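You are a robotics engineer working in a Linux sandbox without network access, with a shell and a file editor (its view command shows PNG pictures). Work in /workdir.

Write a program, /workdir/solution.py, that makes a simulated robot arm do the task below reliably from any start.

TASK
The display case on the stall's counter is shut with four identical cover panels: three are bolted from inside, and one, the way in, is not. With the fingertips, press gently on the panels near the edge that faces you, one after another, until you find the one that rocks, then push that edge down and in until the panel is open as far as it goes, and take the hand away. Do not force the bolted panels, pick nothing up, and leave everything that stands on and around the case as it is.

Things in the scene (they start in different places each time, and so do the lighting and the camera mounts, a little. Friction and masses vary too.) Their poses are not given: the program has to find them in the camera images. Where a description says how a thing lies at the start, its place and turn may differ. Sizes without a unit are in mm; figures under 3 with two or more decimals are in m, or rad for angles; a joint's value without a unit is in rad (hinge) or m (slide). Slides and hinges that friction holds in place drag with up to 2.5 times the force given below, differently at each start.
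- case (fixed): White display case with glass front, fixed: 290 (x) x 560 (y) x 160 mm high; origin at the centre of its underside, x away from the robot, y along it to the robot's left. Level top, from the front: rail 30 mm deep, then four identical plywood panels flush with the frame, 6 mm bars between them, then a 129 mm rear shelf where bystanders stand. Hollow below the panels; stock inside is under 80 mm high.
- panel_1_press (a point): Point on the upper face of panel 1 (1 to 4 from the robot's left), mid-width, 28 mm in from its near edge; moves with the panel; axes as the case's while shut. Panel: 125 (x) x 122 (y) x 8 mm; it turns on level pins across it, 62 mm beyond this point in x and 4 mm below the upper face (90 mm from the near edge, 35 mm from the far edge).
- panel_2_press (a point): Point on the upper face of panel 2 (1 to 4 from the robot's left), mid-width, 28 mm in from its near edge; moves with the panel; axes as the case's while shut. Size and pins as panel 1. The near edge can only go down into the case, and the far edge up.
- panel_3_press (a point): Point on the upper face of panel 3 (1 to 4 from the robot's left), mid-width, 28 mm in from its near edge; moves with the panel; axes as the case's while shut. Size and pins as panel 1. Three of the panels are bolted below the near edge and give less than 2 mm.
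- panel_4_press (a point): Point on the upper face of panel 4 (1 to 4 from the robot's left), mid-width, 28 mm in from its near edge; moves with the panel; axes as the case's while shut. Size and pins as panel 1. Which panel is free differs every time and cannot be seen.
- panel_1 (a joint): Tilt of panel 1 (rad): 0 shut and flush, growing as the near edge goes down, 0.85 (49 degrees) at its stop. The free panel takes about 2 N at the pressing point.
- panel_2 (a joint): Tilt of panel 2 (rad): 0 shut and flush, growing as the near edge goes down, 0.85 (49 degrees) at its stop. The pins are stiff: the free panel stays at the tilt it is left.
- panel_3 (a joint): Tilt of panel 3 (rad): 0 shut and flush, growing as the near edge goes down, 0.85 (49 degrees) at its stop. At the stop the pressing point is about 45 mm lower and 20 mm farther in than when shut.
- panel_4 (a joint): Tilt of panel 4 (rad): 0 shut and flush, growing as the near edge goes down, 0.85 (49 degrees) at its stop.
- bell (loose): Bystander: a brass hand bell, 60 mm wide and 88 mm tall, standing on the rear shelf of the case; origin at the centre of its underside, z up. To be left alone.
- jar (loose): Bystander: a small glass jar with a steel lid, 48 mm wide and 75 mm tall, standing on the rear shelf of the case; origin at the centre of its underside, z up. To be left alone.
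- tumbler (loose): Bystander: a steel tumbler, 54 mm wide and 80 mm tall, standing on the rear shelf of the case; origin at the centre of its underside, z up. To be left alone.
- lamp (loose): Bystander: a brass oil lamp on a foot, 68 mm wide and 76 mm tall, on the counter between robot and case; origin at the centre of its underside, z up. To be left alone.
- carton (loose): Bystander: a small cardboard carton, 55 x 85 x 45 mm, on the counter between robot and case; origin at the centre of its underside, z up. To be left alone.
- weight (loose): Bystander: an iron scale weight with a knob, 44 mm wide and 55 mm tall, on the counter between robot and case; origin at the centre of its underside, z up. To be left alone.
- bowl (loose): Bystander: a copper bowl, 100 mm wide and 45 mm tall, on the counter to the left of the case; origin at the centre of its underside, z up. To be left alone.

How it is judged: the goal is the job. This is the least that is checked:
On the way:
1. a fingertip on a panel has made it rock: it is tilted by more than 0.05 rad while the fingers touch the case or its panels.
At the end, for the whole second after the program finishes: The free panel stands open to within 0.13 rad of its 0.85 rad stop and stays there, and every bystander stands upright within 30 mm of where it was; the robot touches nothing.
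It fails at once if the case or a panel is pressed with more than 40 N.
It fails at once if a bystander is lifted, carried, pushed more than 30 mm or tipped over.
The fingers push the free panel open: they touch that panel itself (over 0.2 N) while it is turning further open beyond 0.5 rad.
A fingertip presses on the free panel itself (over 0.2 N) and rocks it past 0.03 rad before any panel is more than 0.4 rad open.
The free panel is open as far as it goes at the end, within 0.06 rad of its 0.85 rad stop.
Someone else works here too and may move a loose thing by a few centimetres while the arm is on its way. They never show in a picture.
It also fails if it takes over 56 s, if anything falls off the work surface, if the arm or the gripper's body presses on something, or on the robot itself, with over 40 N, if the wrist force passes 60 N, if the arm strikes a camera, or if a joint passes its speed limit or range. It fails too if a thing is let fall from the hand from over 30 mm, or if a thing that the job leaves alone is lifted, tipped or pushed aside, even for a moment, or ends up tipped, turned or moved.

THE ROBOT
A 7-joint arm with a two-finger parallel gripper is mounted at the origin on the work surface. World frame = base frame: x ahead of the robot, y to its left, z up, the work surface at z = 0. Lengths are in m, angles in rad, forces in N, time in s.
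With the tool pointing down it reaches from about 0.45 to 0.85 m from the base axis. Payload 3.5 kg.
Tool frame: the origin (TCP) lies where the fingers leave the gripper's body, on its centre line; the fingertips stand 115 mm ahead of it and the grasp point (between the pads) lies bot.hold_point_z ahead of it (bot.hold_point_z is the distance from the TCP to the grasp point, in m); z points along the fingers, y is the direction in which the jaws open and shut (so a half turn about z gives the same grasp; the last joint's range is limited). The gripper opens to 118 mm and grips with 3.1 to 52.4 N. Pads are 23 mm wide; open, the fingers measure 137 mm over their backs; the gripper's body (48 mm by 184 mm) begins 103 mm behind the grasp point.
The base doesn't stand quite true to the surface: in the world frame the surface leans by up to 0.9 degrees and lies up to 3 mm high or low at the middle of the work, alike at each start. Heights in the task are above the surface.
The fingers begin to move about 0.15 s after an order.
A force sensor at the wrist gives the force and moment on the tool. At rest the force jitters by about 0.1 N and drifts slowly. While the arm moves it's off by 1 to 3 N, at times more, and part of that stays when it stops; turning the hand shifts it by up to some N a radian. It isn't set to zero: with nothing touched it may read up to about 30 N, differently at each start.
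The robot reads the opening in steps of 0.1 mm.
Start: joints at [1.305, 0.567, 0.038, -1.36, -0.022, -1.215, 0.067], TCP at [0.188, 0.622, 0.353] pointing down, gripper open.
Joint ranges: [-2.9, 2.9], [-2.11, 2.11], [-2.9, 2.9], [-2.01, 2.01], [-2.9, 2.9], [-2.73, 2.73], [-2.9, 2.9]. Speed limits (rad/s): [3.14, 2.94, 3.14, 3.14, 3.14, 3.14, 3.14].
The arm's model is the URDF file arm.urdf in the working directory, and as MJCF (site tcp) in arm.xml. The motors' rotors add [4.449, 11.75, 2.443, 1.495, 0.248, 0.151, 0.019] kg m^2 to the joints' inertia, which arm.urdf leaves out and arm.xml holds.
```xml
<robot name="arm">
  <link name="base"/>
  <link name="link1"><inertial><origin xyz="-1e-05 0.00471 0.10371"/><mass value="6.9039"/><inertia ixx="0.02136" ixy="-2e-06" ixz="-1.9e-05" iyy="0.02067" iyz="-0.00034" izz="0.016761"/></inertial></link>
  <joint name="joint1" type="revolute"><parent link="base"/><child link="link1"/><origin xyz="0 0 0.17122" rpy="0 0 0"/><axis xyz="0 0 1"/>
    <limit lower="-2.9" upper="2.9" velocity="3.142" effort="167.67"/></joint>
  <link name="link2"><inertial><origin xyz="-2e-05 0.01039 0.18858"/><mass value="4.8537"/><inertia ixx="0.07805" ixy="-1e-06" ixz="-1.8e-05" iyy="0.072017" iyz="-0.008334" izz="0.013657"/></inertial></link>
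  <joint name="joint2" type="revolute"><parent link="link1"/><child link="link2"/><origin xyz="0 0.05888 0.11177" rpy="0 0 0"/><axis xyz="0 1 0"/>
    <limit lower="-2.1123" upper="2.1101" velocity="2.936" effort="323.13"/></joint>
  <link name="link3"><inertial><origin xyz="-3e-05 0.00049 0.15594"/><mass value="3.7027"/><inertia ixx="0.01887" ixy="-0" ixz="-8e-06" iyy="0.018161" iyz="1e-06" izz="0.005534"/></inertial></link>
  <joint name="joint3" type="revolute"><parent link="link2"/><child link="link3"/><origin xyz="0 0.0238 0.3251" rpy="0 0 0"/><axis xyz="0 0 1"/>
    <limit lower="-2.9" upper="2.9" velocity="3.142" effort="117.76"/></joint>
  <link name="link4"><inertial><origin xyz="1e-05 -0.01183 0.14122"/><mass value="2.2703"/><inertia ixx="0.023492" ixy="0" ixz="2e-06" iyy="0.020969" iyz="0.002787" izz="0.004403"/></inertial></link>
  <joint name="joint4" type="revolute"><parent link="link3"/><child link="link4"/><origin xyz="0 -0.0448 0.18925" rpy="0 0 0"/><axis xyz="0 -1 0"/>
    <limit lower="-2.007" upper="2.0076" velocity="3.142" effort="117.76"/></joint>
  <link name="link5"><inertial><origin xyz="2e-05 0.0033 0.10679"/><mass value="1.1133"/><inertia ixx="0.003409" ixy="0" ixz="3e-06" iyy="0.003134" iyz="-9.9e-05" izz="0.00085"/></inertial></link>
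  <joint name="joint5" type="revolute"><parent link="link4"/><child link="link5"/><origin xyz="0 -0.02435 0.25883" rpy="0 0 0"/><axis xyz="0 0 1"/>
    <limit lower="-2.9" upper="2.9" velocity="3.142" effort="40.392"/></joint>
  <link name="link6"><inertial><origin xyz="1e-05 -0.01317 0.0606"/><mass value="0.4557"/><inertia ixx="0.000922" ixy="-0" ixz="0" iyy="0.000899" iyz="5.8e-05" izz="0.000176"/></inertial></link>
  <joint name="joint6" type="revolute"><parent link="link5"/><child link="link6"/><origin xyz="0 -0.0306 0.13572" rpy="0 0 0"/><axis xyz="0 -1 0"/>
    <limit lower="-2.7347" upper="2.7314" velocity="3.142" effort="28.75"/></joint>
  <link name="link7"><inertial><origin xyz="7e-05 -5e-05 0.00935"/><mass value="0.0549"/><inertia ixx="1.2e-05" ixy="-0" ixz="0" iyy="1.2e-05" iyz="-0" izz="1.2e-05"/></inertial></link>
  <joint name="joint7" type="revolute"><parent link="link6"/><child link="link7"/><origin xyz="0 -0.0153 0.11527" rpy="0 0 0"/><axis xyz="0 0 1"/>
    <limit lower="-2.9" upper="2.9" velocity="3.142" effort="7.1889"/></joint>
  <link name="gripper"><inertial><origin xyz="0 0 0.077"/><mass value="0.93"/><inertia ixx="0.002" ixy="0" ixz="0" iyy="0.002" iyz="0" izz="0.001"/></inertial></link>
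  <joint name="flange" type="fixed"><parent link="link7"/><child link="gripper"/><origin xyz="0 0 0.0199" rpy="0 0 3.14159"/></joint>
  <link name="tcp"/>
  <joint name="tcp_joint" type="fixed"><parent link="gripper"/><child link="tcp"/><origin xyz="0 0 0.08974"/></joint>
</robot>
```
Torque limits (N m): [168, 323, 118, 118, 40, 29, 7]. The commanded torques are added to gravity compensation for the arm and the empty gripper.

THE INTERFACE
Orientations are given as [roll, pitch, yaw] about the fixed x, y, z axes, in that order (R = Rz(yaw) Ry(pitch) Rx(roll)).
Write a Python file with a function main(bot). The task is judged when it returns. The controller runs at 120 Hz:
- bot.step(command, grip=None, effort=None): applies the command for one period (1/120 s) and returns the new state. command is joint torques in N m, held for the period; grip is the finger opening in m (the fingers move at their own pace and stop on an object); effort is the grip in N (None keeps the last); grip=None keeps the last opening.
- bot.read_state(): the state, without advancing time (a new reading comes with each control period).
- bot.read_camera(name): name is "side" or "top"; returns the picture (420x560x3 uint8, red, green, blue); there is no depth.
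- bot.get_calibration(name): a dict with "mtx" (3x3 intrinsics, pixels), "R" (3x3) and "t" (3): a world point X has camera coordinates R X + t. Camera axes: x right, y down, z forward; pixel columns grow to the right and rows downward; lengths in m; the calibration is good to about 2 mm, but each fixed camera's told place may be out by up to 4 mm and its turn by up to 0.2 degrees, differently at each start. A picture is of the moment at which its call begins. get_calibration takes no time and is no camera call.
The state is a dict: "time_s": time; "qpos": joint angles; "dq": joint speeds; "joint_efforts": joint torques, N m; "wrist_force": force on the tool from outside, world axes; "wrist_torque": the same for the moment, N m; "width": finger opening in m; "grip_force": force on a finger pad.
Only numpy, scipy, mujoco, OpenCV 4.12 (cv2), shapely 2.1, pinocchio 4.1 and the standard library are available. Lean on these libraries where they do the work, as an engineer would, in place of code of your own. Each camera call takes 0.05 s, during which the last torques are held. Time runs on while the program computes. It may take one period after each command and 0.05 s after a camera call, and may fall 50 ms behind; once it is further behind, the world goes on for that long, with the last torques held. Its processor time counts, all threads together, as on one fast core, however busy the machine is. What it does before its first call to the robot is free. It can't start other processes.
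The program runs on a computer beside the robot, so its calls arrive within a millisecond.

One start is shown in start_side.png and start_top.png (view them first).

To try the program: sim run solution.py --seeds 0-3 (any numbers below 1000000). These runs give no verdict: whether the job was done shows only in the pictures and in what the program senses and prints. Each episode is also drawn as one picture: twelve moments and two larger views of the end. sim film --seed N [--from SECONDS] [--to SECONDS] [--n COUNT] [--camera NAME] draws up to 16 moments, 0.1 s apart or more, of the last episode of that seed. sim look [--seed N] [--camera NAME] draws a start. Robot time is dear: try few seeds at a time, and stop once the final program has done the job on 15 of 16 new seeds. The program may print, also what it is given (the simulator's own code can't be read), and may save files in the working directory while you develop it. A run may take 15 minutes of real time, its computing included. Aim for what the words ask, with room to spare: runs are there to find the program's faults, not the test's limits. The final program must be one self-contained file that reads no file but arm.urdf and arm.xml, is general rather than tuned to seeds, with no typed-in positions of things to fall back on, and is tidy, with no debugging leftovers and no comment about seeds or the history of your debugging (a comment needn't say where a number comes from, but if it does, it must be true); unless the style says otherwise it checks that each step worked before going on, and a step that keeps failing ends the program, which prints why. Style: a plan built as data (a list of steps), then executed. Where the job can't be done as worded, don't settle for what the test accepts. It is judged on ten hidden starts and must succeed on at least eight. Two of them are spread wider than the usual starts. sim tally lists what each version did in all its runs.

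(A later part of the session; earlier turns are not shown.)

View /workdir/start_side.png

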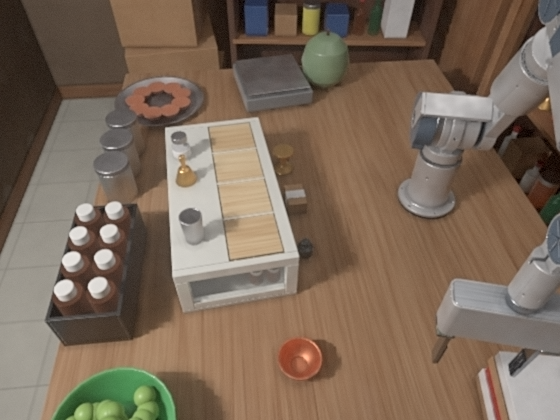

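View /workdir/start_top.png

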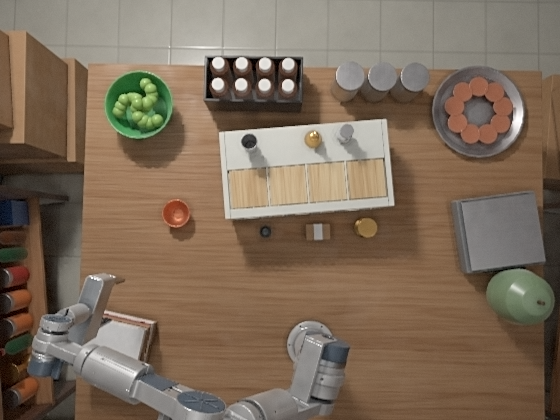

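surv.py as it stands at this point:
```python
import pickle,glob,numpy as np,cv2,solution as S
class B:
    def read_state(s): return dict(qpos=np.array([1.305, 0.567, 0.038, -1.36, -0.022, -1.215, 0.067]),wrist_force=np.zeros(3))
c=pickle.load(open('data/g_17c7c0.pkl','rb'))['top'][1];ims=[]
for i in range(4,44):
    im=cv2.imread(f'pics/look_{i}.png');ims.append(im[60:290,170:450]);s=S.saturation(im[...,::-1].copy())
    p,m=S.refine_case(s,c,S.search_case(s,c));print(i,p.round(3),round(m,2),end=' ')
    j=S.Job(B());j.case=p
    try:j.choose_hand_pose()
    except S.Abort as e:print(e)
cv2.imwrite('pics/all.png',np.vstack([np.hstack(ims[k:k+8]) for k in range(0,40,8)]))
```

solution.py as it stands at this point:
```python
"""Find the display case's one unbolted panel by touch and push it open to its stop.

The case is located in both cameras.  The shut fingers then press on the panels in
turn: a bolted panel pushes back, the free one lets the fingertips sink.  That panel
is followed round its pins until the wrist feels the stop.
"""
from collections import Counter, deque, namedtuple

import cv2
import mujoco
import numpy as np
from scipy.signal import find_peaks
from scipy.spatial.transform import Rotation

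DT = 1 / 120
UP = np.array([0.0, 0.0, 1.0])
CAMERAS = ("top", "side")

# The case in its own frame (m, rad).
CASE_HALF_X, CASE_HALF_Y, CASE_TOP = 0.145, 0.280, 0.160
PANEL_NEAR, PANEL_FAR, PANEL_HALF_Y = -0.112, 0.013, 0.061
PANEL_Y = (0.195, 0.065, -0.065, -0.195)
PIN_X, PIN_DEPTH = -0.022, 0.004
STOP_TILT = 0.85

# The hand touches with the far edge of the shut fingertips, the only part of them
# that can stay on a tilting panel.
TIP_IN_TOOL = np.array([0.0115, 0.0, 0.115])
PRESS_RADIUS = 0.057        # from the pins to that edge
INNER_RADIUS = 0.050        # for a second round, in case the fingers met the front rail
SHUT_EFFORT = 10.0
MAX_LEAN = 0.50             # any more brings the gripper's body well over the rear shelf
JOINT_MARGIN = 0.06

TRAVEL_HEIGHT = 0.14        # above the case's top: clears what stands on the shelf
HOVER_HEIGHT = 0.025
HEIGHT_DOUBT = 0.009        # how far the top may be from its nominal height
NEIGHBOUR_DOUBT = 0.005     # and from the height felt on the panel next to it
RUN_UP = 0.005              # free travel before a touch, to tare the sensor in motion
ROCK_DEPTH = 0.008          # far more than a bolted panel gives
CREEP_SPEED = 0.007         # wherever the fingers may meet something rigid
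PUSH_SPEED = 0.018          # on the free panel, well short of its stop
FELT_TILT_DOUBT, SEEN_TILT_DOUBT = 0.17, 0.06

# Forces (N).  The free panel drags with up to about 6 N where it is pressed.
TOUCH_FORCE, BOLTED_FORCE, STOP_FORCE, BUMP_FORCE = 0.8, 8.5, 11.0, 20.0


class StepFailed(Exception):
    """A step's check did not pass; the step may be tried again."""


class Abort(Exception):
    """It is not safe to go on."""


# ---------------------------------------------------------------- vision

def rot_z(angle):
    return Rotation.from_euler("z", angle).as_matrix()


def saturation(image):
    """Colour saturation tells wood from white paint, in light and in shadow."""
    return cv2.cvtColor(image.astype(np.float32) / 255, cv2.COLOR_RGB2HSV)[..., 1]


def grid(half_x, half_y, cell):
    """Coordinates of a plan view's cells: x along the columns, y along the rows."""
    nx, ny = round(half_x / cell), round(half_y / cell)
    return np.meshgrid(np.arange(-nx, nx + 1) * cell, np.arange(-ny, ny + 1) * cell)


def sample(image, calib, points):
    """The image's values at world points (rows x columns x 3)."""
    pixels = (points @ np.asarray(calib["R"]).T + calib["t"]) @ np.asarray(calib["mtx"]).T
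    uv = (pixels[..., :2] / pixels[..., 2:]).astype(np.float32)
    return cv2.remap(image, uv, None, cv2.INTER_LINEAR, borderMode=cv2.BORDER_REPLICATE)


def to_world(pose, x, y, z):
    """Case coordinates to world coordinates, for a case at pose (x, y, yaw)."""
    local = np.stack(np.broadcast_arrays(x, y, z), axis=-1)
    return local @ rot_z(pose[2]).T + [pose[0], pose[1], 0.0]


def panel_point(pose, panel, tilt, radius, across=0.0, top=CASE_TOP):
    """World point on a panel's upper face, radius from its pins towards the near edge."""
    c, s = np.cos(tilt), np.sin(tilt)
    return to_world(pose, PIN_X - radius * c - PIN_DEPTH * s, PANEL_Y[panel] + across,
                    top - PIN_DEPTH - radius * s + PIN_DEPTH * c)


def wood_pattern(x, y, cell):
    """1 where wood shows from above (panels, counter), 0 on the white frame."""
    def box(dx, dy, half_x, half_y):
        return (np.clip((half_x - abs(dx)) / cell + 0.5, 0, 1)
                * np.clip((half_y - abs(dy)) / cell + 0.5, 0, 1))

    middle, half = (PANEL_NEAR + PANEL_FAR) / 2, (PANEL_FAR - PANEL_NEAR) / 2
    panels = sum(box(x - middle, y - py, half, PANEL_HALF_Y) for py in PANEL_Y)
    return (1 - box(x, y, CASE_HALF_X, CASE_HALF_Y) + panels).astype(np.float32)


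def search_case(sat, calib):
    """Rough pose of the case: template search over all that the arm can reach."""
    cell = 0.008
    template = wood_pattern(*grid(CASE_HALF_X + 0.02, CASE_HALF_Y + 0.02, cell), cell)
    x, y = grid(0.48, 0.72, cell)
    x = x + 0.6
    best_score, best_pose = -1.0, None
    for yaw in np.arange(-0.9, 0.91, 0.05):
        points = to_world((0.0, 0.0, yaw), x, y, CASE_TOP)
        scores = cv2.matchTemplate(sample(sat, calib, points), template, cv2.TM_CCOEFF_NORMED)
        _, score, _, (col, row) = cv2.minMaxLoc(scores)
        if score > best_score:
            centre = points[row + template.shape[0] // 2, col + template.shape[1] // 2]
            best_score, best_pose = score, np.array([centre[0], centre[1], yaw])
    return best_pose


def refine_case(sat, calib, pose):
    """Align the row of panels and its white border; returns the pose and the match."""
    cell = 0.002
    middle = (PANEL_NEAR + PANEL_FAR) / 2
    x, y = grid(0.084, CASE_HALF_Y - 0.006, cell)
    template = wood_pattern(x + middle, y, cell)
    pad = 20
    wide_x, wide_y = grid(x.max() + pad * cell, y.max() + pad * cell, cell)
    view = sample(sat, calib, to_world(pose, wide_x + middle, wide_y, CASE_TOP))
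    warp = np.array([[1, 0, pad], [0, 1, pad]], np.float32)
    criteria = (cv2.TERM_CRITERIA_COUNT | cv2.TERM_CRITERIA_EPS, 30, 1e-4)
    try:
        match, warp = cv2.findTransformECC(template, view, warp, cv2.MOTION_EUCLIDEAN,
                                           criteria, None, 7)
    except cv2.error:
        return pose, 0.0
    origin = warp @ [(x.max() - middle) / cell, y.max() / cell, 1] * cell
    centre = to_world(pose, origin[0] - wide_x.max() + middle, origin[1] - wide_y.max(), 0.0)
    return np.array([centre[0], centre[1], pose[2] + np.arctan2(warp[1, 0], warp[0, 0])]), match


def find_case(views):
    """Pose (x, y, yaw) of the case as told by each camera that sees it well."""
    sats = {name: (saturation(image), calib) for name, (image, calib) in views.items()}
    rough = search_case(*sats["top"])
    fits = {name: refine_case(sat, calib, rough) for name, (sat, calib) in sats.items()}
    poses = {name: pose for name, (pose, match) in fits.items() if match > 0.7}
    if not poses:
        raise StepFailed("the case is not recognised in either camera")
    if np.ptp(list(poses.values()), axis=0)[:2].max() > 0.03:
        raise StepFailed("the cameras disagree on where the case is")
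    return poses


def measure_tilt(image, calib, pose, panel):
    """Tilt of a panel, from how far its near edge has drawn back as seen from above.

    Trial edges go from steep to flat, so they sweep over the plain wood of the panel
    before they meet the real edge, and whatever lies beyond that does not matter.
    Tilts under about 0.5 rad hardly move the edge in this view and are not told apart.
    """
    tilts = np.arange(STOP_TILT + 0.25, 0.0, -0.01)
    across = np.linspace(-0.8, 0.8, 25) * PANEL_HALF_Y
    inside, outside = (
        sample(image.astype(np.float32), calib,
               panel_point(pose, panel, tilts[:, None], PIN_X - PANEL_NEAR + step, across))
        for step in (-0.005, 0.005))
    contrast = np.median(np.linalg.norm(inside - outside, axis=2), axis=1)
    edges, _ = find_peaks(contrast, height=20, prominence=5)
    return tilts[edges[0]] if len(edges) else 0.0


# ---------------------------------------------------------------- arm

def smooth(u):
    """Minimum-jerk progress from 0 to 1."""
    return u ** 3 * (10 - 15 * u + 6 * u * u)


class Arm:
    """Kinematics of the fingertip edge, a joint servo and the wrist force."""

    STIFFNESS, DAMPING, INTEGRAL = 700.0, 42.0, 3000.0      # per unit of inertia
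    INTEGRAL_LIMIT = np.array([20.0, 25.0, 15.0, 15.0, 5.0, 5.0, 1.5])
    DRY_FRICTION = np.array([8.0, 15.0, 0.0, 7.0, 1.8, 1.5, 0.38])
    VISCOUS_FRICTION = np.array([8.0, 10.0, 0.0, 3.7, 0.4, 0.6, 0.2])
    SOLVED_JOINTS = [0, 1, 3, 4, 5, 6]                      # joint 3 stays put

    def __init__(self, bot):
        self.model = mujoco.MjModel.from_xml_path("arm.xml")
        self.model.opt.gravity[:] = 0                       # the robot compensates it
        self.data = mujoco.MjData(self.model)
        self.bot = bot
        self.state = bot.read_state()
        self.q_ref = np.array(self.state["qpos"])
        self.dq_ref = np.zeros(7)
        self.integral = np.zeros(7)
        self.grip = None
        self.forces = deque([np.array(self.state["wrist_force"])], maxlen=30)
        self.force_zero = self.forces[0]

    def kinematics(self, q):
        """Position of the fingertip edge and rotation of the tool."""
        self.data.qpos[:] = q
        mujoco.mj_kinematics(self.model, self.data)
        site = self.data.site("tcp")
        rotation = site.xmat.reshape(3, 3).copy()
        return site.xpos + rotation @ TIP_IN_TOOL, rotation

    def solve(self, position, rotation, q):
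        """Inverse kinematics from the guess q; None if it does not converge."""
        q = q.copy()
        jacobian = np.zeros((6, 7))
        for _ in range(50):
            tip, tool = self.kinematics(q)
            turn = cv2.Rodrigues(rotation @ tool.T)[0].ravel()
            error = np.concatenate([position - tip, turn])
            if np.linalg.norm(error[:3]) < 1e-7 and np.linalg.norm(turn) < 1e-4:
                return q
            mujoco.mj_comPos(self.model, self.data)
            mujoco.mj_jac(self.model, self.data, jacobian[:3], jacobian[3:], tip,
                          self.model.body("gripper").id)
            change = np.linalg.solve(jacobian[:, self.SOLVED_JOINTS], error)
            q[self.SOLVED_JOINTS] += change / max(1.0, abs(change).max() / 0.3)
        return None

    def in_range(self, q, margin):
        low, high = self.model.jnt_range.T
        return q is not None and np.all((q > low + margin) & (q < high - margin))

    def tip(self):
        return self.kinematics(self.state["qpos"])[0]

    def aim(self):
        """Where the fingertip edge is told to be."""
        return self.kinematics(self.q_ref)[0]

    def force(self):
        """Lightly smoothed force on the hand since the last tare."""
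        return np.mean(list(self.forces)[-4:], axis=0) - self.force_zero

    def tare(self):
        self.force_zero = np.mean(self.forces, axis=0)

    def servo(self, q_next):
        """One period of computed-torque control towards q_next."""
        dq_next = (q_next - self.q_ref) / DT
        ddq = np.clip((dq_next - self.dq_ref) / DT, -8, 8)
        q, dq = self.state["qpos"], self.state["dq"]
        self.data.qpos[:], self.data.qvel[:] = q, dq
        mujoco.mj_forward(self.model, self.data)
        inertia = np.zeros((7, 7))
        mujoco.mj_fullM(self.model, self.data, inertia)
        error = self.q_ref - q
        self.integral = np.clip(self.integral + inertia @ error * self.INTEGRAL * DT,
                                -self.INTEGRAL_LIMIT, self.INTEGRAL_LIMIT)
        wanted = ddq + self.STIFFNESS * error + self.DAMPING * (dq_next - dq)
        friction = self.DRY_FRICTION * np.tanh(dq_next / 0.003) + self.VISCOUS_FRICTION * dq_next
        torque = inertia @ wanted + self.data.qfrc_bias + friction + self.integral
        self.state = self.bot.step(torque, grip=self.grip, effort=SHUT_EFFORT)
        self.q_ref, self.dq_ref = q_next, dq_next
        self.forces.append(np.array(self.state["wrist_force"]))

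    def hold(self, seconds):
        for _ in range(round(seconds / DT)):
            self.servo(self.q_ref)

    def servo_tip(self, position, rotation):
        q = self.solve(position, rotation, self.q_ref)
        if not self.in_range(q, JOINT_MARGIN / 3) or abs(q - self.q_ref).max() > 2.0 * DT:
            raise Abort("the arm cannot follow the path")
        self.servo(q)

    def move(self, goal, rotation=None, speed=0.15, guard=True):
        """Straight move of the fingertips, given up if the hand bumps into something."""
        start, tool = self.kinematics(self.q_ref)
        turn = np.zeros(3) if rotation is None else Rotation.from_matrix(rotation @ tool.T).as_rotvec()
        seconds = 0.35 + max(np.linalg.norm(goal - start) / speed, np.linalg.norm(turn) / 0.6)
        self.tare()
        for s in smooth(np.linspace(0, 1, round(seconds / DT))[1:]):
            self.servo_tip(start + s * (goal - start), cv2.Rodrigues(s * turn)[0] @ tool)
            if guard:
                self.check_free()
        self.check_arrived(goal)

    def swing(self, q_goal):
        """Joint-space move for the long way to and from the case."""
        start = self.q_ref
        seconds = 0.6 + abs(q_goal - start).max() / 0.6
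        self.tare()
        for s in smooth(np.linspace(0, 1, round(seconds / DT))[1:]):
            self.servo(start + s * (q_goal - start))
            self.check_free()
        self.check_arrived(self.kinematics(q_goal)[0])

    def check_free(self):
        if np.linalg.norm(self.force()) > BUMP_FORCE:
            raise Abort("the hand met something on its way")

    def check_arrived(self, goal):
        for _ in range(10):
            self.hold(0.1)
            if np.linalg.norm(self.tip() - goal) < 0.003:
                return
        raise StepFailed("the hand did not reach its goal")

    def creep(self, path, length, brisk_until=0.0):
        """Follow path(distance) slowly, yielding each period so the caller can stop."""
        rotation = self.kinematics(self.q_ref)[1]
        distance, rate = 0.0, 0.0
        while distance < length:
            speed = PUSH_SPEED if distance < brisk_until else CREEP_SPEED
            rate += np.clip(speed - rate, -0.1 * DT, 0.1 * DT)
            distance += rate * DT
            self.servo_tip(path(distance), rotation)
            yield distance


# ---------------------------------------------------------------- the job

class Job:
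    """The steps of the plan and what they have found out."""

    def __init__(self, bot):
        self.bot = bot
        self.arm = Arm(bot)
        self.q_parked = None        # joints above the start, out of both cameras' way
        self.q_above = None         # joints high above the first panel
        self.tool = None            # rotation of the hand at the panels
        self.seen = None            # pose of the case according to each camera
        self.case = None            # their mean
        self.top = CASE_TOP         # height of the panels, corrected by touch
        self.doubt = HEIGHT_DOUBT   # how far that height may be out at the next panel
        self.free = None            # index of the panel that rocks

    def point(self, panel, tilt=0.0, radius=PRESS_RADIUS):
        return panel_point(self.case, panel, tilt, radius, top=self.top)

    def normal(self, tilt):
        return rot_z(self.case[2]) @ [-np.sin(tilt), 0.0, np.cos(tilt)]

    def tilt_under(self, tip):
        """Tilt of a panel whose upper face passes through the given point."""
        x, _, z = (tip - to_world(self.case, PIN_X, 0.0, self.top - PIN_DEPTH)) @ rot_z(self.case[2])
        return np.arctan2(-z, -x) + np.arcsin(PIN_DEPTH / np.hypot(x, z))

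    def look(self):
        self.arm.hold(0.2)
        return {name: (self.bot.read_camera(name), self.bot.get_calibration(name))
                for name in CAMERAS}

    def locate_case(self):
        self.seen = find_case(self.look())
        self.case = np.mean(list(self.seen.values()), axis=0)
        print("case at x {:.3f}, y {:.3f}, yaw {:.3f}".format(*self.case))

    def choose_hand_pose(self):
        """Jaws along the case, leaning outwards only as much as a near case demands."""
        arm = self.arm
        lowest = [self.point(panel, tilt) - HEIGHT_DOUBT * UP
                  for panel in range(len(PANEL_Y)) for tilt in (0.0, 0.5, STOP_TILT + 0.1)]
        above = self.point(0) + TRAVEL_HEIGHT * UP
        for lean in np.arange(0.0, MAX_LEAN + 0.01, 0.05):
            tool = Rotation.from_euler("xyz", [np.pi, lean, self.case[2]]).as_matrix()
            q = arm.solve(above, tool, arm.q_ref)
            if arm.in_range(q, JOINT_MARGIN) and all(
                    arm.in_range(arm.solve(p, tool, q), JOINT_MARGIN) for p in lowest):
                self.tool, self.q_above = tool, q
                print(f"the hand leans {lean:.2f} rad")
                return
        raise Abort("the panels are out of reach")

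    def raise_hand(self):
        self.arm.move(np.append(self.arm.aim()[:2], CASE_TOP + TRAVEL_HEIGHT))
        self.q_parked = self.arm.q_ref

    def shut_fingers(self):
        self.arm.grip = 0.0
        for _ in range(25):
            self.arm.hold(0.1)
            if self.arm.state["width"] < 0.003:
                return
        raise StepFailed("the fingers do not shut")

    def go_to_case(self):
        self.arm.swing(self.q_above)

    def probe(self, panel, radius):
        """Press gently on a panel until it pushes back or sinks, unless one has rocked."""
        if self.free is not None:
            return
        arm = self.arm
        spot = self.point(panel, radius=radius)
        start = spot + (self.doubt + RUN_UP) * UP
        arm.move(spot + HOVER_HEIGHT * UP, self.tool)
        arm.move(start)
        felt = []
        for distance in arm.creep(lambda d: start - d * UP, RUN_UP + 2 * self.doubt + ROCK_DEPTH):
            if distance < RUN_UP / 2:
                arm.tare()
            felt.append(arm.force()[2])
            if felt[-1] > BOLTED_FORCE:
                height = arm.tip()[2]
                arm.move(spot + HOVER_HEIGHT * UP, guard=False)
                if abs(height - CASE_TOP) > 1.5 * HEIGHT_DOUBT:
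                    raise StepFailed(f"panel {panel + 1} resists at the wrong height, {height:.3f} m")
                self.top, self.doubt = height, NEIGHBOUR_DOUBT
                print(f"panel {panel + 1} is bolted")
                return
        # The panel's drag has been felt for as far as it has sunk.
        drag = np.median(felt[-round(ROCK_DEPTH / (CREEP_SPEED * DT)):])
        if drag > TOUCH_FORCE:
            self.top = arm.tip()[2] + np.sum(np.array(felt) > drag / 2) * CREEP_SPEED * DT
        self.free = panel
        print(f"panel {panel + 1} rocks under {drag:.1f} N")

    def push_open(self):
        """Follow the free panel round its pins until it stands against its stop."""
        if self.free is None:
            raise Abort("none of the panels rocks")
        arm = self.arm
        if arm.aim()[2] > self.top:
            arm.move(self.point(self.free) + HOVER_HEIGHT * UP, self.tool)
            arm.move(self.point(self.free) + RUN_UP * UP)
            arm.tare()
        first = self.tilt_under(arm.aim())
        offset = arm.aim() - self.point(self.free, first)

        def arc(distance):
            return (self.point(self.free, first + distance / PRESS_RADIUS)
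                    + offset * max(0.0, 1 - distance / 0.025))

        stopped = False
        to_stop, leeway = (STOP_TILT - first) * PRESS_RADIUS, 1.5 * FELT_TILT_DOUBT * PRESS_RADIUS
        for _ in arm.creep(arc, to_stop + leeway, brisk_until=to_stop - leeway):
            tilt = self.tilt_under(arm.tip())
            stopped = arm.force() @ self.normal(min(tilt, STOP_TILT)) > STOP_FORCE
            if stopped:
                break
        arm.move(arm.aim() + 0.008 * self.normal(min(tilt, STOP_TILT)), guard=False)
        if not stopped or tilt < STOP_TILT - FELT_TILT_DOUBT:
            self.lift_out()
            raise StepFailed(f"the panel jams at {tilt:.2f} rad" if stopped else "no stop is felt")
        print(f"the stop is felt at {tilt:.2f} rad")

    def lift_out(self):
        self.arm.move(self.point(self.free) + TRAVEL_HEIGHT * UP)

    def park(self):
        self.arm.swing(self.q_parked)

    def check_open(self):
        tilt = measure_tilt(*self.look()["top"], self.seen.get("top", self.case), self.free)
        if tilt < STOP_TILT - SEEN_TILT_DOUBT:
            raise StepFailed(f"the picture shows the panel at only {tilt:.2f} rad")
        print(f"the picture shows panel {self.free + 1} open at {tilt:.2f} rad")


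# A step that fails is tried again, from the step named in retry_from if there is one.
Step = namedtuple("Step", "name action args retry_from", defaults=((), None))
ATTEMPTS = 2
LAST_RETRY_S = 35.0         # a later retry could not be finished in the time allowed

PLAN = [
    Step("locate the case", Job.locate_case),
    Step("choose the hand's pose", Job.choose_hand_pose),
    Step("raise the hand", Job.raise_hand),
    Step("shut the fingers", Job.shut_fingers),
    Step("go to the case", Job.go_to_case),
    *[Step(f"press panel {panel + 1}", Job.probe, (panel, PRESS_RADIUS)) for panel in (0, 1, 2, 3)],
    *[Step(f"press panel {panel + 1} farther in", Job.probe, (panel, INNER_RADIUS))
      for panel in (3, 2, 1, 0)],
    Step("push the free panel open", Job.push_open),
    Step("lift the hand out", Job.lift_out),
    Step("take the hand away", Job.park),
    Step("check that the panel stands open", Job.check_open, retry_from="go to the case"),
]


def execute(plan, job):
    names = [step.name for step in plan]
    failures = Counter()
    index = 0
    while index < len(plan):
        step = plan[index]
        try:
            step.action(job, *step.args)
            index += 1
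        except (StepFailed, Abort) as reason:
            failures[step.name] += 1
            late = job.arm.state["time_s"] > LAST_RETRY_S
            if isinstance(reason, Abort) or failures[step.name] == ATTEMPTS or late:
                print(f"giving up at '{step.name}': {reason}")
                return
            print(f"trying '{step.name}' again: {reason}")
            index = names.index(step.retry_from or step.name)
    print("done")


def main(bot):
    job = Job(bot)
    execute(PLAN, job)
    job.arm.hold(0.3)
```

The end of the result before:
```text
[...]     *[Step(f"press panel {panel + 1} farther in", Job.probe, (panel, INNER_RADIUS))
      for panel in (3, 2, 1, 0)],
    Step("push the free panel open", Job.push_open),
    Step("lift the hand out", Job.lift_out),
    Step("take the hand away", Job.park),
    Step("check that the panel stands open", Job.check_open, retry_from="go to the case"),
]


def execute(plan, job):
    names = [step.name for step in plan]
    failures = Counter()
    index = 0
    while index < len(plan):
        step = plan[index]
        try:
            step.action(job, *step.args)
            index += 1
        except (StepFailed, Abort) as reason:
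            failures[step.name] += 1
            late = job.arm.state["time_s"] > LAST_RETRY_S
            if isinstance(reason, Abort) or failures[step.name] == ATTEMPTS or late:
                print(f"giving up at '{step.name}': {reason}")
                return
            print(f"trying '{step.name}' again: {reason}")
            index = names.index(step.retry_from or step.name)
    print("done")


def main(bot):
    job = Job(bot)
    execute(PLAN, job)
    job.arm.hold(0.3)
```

```bash
cd /workdir; sed -i 's/rotation=None, speed=0.15, guard=True/rotation=None, guard=True/; s|np.linalg.norm(goal - start) / speed, np.linalg.norm(turn) / 0.6)|np.linalg.norm(goal - start) / MOVE_SPEED,\n                             np.linalg.norm(turn) / TURN_SPEED)|; s|abs(q_goal - start).max() / 0.6|abs(q_goal - start).max() / TURN_SPEED|; s|^CREEP_SPEED = 0.007 |MOVE_SPEED, TURN_SPEED = 0.15, 0.6      # in the open: m/s, rad/s\n&|' solution.py; grep -n "_SPEED" solution.py; python3 -c "import solution" && sim run solution.py --seeds 5000-5007
```

```text
41:MOVE_SPEED, TURN_SPEED = 0.15, 0.6      # in the open: m/s, rad/s
42:CREEP_SPEED = 0.007         # wherever the fingers may meet something rigid
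43:PUSH_SPEED = 0.018          # on the free panel, well short of its stop
280:        seconds = 0.35 + max(np.linalg.norm(goal - start) / MOVE_SPEED,
281:                             np.linalg.norm(turn) / TURN_SPEED)
292:        seconds = 0.6 + abs(q_goal - start).max() / TURN_SPEED
315:            speed = PUSH_SPEED if distance < brisk_until else CREEP_SPEED
414:        drag = np.median(felt[-round(ROCK_DEPTH / (CREEP_SPEED * DT)):])
416:            self.top = arm.tip()[2] + np.sum(np.array(felt) > drag / 2) * CREEP_SPEED * DT
seed 5000: ran (21.25 s, 0.07 s of it while the program computed)
  peaks (forces smoothed over 0.04 s; joint_speed as a share of its limit): {'wrist_N': 11.31, 'joint_speed': 0.28}
  printed:
    case at x 0.582, y -0.158, yaw -0.732
    the hand leans 0.10 rad
    panel 1 rocks under 1.5 N
    the stop is felt at 0.88 rad
    the picture shows panel 1 open at 0.86 rad
    done
seed 5001: ran (19.2 s)
  peaks (forces smoothed over 0.04 s; joint_speed as a share of its limit): {'wrist_N': 11.85, 'joint_speed': 0.23}
  printed:
    case at x 0.617, y 0.175, yaw 0.335
    the hand leans 0.00 rad
    panel 1 rocks under 1.0 N
    the stop is felt at 0.88 rad
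    the picture shows panel 1 open at 0.86 rad
    done
seed 5002: ran (19.27 s, 0.06 s of it while the program computed)
  peaks (forces smoothed over 0.04 s; joint_speed as a share of its limit): {'wrist_N': 11.3, 'joint_speed': 0.25}
  printed:
    case at x 0.659, y 0.111, yaw 0.202
    the hand leans 0.00 rad
    panel 1 rocks under 2.8 N
    the stop is felt at 0.83 rad
    the picture shows panel 1 open at 0.83 rad
    done
seed 5003: ran (28.43 s, 0.06 s of it while the program computed)
  peaks (forces smoothed over 0.04 s; joint_speed as a share of its limit): {'wrist_N': 11.55, 'joint_speed': 0.28}
  printed:
    case at x 0.666, y 0.053, yaw 0.192
    the hand leans 0.00 rad
    panel 1 is bolted
    panel 2 is bolted
    panel 3 rocks under 2.9 N
    the stop is felt at 0.84 rad
    the picture shows panel 3 open at 0.84 rad
    done
seed 5004: ran (29.32 s, 0.07 s of it while the program computed)
  peaks (forces smoothed over 0.04 s; joint_speed as a share of its limit): {'wrist_N': 11.35, 'joint_speed': 0.29}
  printed:
    case at x 0.560, y -0.025, yaw -0.055
    the hand leans 0.05 rad
    panel 1 is bolted
    panel 2 is bolted
    panel 3 rocks under 3.2 N
    the stop is felt at 0.90 rad
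    the picture shows panel 3 open at 0.85 rad
    done
seed 5005: ran (33.34 s, 0.07 s of it while the program computed)
  peaks (forces smoothed over 0.04 s; joint_speed as a share of its limit): {'wrist_N': 11.05, 'joint_speed': 0.3}
  printed:
    case at x 0.533, y -0.034, yaw 0.158
    the hand leans 0.20 rad
    panel 1 is bolted
    panel 2 is bolted
    panel 3 is bolted
    panel 4 rocks under 3.6 N
    the stop is felt at 0.83 rad
    the picture shows panel 4 open at 0.86 rad
    done
seed 5006: ran (25.41 s, 0.07 s of it while the program computed)
  peaks (forces smoothed over 0.04 s; joint_speed as a share of its limit): {'wrist_N': 11.04, 'joint_speed': 0.28}
  printed:
    case at x 0.550, y -0.087, yaw 0.006
    the hand leans 0.10 rad
    panel 1 is bolted
    panel 2 rocks under 3.3 N
    the stop is felt at 0.91 rad
    the picture shows panel 2 open at 0.86 rad
    done
seed 5007: ran (28.8 s, 0.06 s of it while the program computed)
  peaks (forces smoothed over 0.04 s; joint_speed as a share of its limit): {'wrist_N': 11.52, 'joint_speed': 0.28}
  printed:
    case at x 0.632, y 0.019, yaw 0.062
    the hand leans 0.00 rad
    panel 1 is bolted
    panel 2 is bolted
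    panel 3 rocks under 2.4 N
    the stop is felt at 0.87 rad
    the picture shows panel 3 open at 0.85 rad
    done
seed 5000 drawn, picture: /workdir/pics/film_21_5000.png
seed 5001 drawn, picture: /workdir/pics/film_21_5001.png
seed 5002 drawn, picture: /workdir/pics/film_21_5002.png
seed 5003 drawn, picture: /workdir/pics/film_21_5003.png
seed 5004 drawn, picture: /workdir/pics/film_21_5004.png
seed 5005 drawn, picture: /workdir/pics/film_21_5005.png
seed 5006 drawn, picture: /workdir/pics/film_21_5006.png
seed 5007 drawn, picture: /workdir/pics/film_21_5007.png
8 run
```

```bash
cd /workdir; sed -i 's/np.arange(-0.9, 0.91, 0.05)/np.arange(-1.3, 1.31, 0.05)/' solution.py; mkdir -p old; mv pics/look_* old/; for s in $(seq 200 349); do sim look --seed $s --camera top >/dev/null; done
cat > surv.py <<'E'
import pickle,glob,io,contextlib,numpy as np,cv2,solution as S
class B:
    def read_state(s): return dict(qpos=np.array([1.305, 0.567, 0.038, -1.36, -0.022, -1.215, 0.067]),wrist_force=np.zeros(3))
def lean(p):
    j=S.Job(B());j.case=np.array(p);o=io.StringIO()
    try:
        with contextlib.redirect_stdout(o): j.choose_hand_pose()
        return float(o.getvalue().split()[3])
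    except S.Abort: return 9
c=pickle.load(open('data/g_17c7c0.pkl','rb'))['top'][1];R=[]
for f in glob.glob('pics/look_*.png'):
    s=S.saturation(cv2.imread(f)[...,::-1].copy());p,m=S.refine_case(s,c,S.search_case(s,c));b=np.arctan2(p[1],p[0])
    R.append([*p,np.hypot(*p[:2]),b,p[2]-b,m,lean(p)])
print(len(R),'x y yaw r bearing rel match lean');print(np.percentile(R,[0,3,50,97,100],axis=0).round(3))
for r in (.46,.48,.5,.52,.55,.7,.76): print(r,[lean([r,0,y]) for y in (-.8,-.6,-.4,0,.4,.6,.8)])
E
python3 surv.py
```

View /workdir/pics/film_21_5000.png

```text
150 x y yaw r bearing rel match lean
[[ 0.503 -0.203 -0.592  0.506 -0.31  -0.414  0.902  0.   ]
 [ 0.522 -0.139 -0.39   0.524 -0.246 -0.303  0.915  0.   ]
 [ 0.592  0.004  0.059  0.599  0.007  0.077  0.944  0.   ]
 [ 0.673  0.161  0.474  0.674  0.263  0.381  0.963  0.2  ]
 [ 0.682  0.183  0.562  0.695  0.31   0.599  0.967  0.25 ]]
0.46 [9, 9, 9, 0.4, 0.5, 9, 9]
0.48 [9, 9, 0.45, 0.3, 0.45, 9, 9]
0.5 [9, 0.5, 0.4, 0.25, 0.4, 9, 9]
0.52 [9, 0.45, 0.35, 0.2, 0.35, 0.5, 9]
0.55 [0.5, 0.35, 0.25, 0.1, 0.25, 0.4, 9]
0.7 [0.0, 0.0, 0.0, 0.0, 0.0, 0.0, 0.0]
0.76 [9, 0.0, 0.0, 0.0, 0.0, 0.0, 0.0]
```

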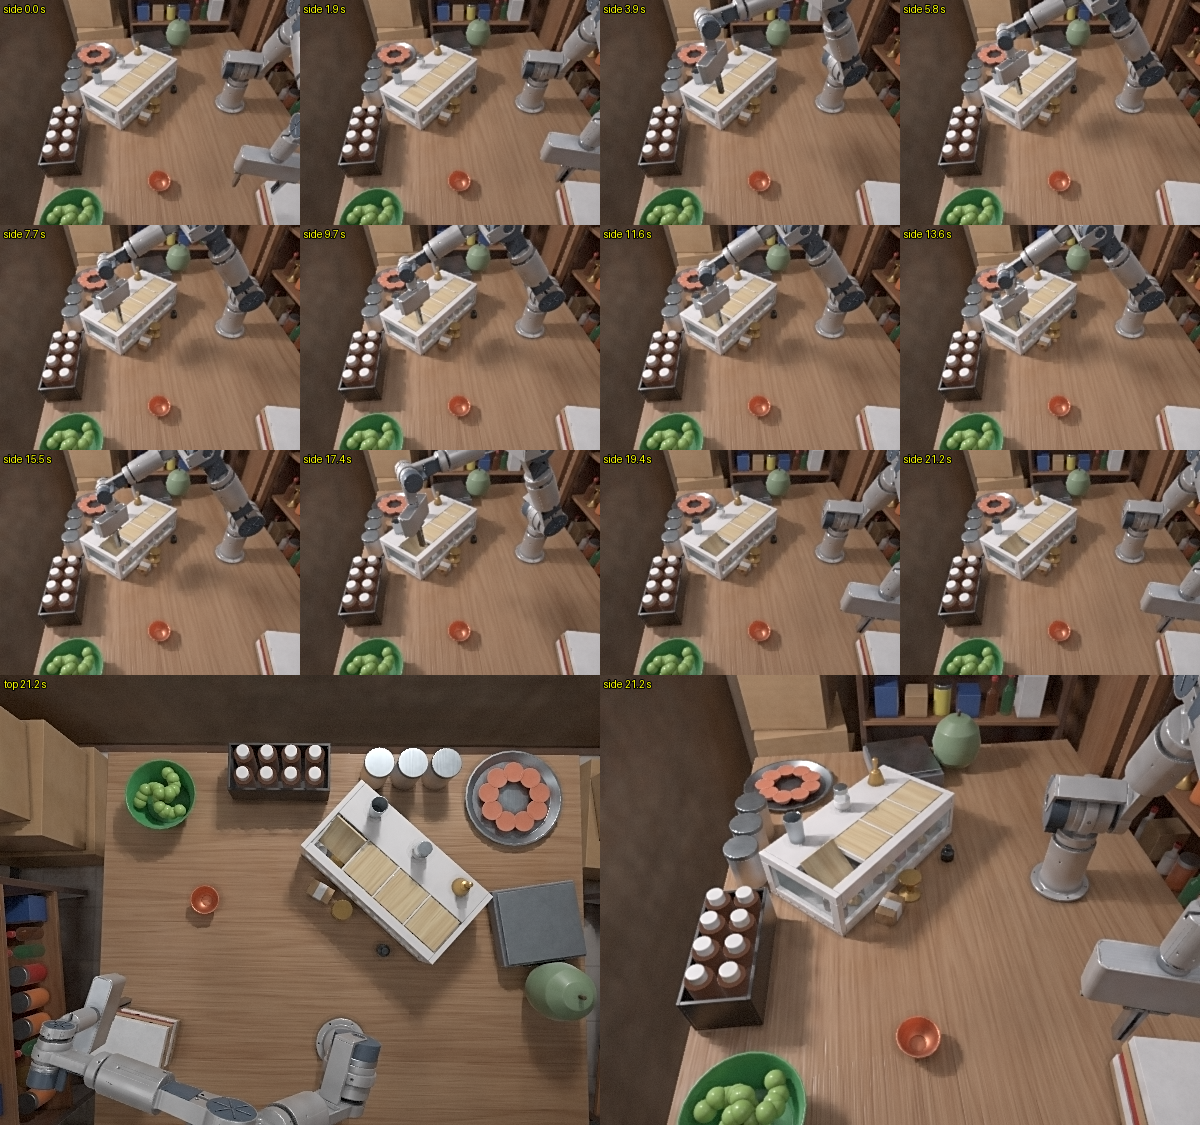

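```bash
cd /workdir; sim run solution.py --seeds 7000-7015 | grep -v "is bolted\|printed:\|drawn"; sim tally
python3 - <<'E'
import cv2,glob,numpy as np,subprocess,os
T=[]
for s in range(7000,7016):
    f=max(glob.glob(f'pics/film_*_{s}.png'),key=os.path.getmtime);im=cv2.imread(f)
    a=cv2.resize(im[0:225,0:300],(600,450),interpolation=cv2.INTER_CUBIC)[60:420,100:400];b=im[675:1125,600:1200][60:420,100:400]
    T.append(np.hstack([a,b]))
for k in (0,1): cv2.imwrite(f'pics/fin{k}.png',np.vstack([np.hstack(T[8*k+i:8*k+i+2]) for i in range(0,8,2)]))
E
```

View /workdir/pics/fin0.png

View /workdir/pics/fin1.png

```text
seed 7000: ran (20.48 s, 0.08 s of it while the program computed)
  peaks (forces smoothed over 0.04 s; joint_speed as a share of its limit): {'wrist_N': 11.69, 'joint_speed': 0.26}
    case at x 0.561, y -0.013, yaw -0.421
    the hand leans 0.20 rad
    panel 1 rocks under 2.7 N
    the stop is felt at 0.88 rad
    the picture shows panel 1 open at 0.85 rad
    done
seed 7001: ran (23.55 s, 0.06 s of it while the program computed)
  peaks (forces smoothed over 0.04 s; joint_speed as a share of its limit): {'wrist_N': 10.82, 'joint_speed': 0.26}
    case at x 0.641, y 0.163, yaw 0.238
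    the hand leans 0.00 rad
    panel 2 rocks under 2.4 N
    the stop is felt at 0.87 rad
    the picture shows panel 2 open at 0.88 rad
    done
seed 7002: ran (20.27 s, 0.08 s of it while the program computed)
  peaks (forces smoothed over 0.04 s; joint_speed as a share of its limit): {'wrist_N': 11.24, 'joint_speed': 0.26}
    case at x 0.561, y -0.011, yaw -0.130
    the hand leans 0.10 rad
    panel 1 rocks under 3.0 N
    the stop is felt at 0.88 rad
    the picture shows panel 1 open at 0.85 rad
    done
seed 7003: ran (28.9 s, 0.08 s of it while the program computed)
  peaks (forces smoothed over 0.04 s; joint_speed as a share of its limit): {'wrist_N': 11.17, 'joint_speed': 0.28}
    case at x 0.540, y 0.012, yaw -0.108
    the hand leans 0.15 rad
    panel 3 rocks under 3.0 N
    the stop is felt at 0.87 rad
    the picture shows panel 3 open at 0.84 rad
    done
seed 7004: ran (24.71 s, 0.08 s of it while the program computed)
  peaks (forces smoothed over 0.04 s; joint_speed as a share of its limit): {'wrist_N': 11.2, 'joint_speed': 0.27}
    case at x 0.523, y -0.009, yaw -0.158
    the hand leans 0.20 rad
    panel 2 rocks under 3.4 N
    the stop is felt at 0.88 rad
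    the picture shows panel 2 open at 0.85 rad
    done
seed 7005: ran (18.76 s, 0.07 s of it while the program computed)
  peaks (forces smoothed over 0.04 s; joint_speed as a share of its limit): {'wrist_N': 11.63, 'joint_speed': 0.22}
    case at x 0.518, y 0.201, yaw 0.616
    the hand leans 0.15 rad
    panel 1 rocks under 3.0 N
    the stop is felt at 0.86 rad
    the picture shows panel 1 open at 0.87 rad
    done
seed 7006: ran (33.24 s, 0.07 s of it while the program computed)
  peaks (forces smoothed over 0.04 s; joint_speed as a share of its limit): {'wrist_N': 10.85, 'joint_speed': 0.3}
    case at x 0.598, y -0.056, yaw 0.002
    the hand leans 0.00 rad
    panel 4 rocks under 2.1 N
    the stop is felt at 0.82 rad
    the picture shows panel 4 open at 0.84 rad
    done
seed 7007: ran (28.79 s, 0.08 s of it while the program computed)
  peaks (forces smoothed over 0.04 s; joint_speed as a share of its limit): {'wrist_N': 11.01, 'joint_speed': 0.28}
    case at x 0.595, y 0.045, yaw 0.184
    the hand leans 0.00 rad
    panel 3 rocks under 3.3 N
    the stop is felt at 0.88 rad
    the picture shows panel 3 open at 0.84 rad
    done
seed 7008: ran (27.96 s, 0.07 s of it while the program computed)
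  peaks (forces smoothed over 0.04 s; joint_speed as a share of its limit): {'wrist_N': 10.96, 'joint_speed': 0.27}
    case at x 0.599, y 0.149, yaw 0.248
    the hand leans 0.00 rad
    panel 3 rocks under 2.5 N
    the stop is felt at 0.86 rad
    the picture shows panel 3 open at 0.85 rad
    done
seed 7009: ran (25.46 s, 0.09 s of it while the program computed)
  peaks (forces smoothed over 0.04 s; joint_speed as a share of its limit): {'wrist_N': 11.46, 'joint_speed': 0.28}
    case at x 0.513, y -0.082, yaw -0.374
    the hand leans 0.25 rad
    panel 2 rocks under 1.0 N
    the stop is felt at 0.90 rad
    the picture shows panel 2 open at 0.86 rad
    done
seed 7010: ran (20.47 s, 0.07 s of it while the program computed)
  peaks (forces smoothed over 0.04 s; joint_speed as a share of its limit): {'wrist_N': 11.71, 'joint_speed': 0.26}
    case at x 0.563, y -0.058, yaw 0.041
    the hand leans 0.10 rad
    panel 1 rocks under 1.9 N
    the stop is felt at 0.87 rad
    the picture shows panel 1 open at 0.85 rad
    done
seed 7011: ran (19.87 s, 0.08 s of it while the program computed)
  peaks (forces smoothed over 0.04 s; joint_speed as a share of its limit): {'wrist_N': 11.37, 'joint_speed': 0.26}
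    case at x 0.664, y 0.046, yaw 0.084
    the hand leans 0.00 rad
    panel 1 rocks under 2.0 N
    the stop is felt at 0.86 rad
    the picture shows panel 1 open at 0.86 rad
    done
seed 7012: ran (23.92 s, 0.08 s of it while the program computed)
  peaks (forces smoothed over 0.04 s; joint_speed as a share of its limit): {'wrist_N': 11.7, 'joint_speed': 0.26}
    case at x 0.576, y 0.134, yaw -0.302
    the hand leans 0.20 rad
    panel 2 rocks under 2.2 N
    the stop is felt at 0.88 rad
    the picture shows panel 2 open at 0.87 rad
    done
seed 7013: ran (27.92 s, 0.07 s of it while the program computed)
  peaks (forces smoothed over 0.04 s; joint_speed as a share of its limit): {'wrist_N': 11.02, 'joint_speed': 0.28}
    case at x 0.565, y 0.106, yaw 0.047
    the hand leans 0.05 rad
    panel 3 rocks under 2.1 N
    the stop is felt at 0.83 rad
    the picture shows panel 3 open at 0.85 rad
    done
seed 7014: ran (32.32 s, 0.06 s of it while the program computed)
  peaks (forces smoothed over 0.04 s; joint_speed as a share of its limit): {'wrist_N': 11.52, 'joint_speed': 0.28}
    case at x 0.587, y 0.152, yaw -0.018
    the hand leans 0.00 rad
    panel 4 rocks under 2.7 N
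    the stop is felt at 0.86 rad
    the picture shows panel 4 open at 0.85 rad
    done
seed 7015: ran (23.94 s, 0.07 s of it while the program computed)
  peaks (forces smoothed over 0.04 s; joint_speed as a share of its limit): {'wrist_N': 11.6, 'joint_speed': 0.26}
    case at x 0.549, y 0.105, yaw 0.279
    the hand leans 0.10 rad
    panel 2 rocks under 2.2 N
    the stop is felt at 0.89 rad
    the picture shows panel 2 open at 0.85 rad
    done
16 run
version 1, grab.py: 6 runs, on seeds 0-5; peak wrist force 0 N, highest fall 0 mm, largest shift of a thing to be left alone 0 mm
version 2, dev.py: 1 runs, on seeds 0; peak wrist force 0 N, highest fall 0 mm, largest shift of a thing to be left alone 0 mm
version 3, dev.py: 1 runs, on seeds 0; peak wrist force 13 N, highest fall 0 mm, largest shift of a thing to be left alone 0 mm
version 4, dev.py: 3 runs, on seeds 1-3; peak wrist force 12 N, highest fall 0 mm, largest shift of a thing to be left alone 0 mm
version 5, dev.py: 2 runs, on seeds 108,132; peak wrist force 12 N, highest fall 0 mm, largest shift of a thing to be left alone 0 mm
version 6, solution.py: 8 runs, on seeds 5000-5007; peak wrist force 12 N, highest fall 0 mm, largest shift of a thing to be left alone 0 mm
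version 7, solution.py as it stands: 16 runs, on seeds 7000-7015; peak wrist force 12 N, highest fall 0 mm, largest shift of a thing to be left alone 0 mm
```

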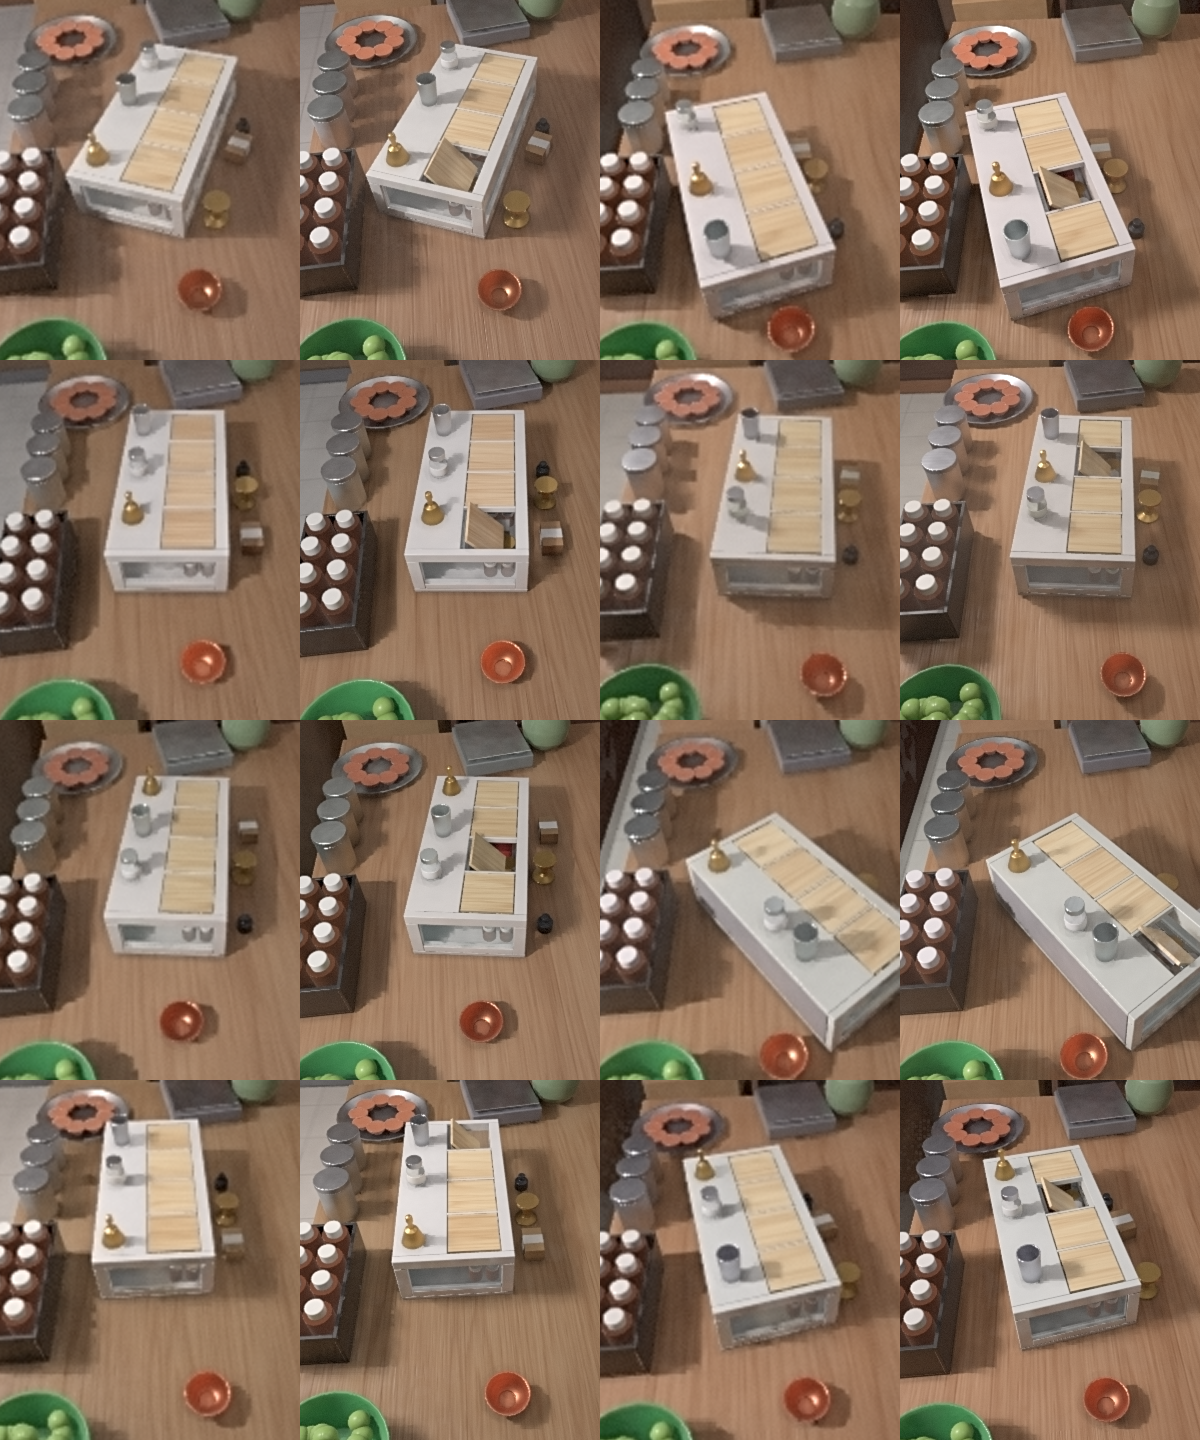

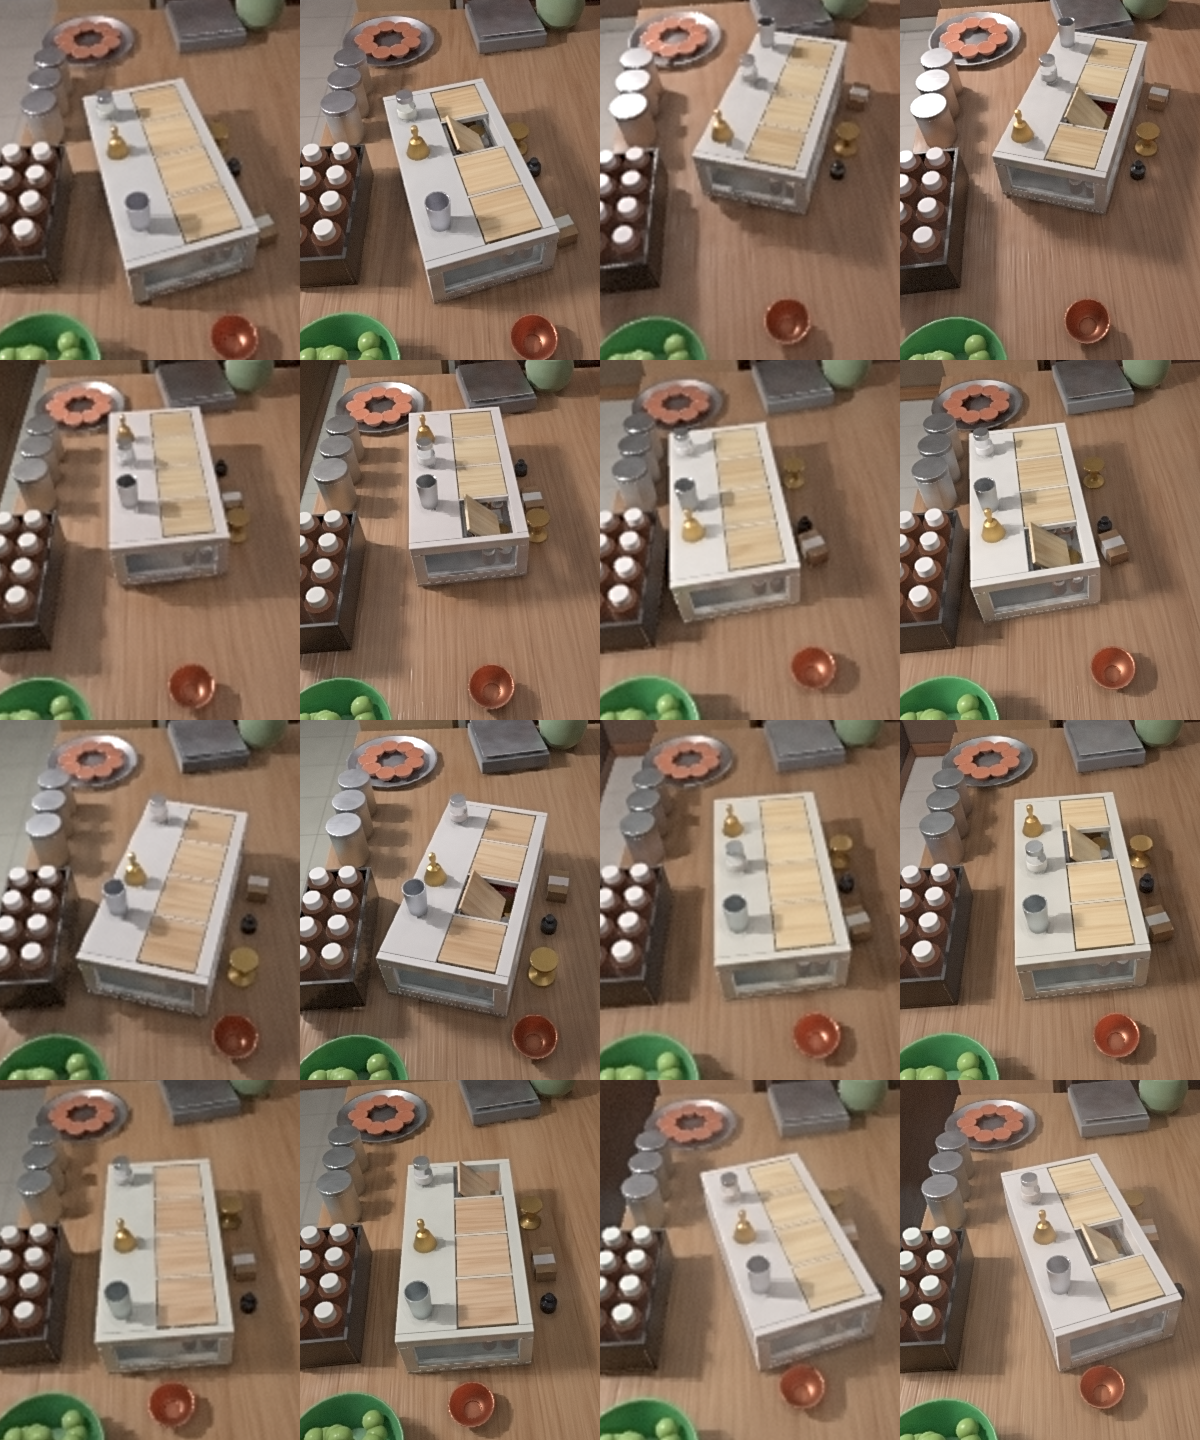

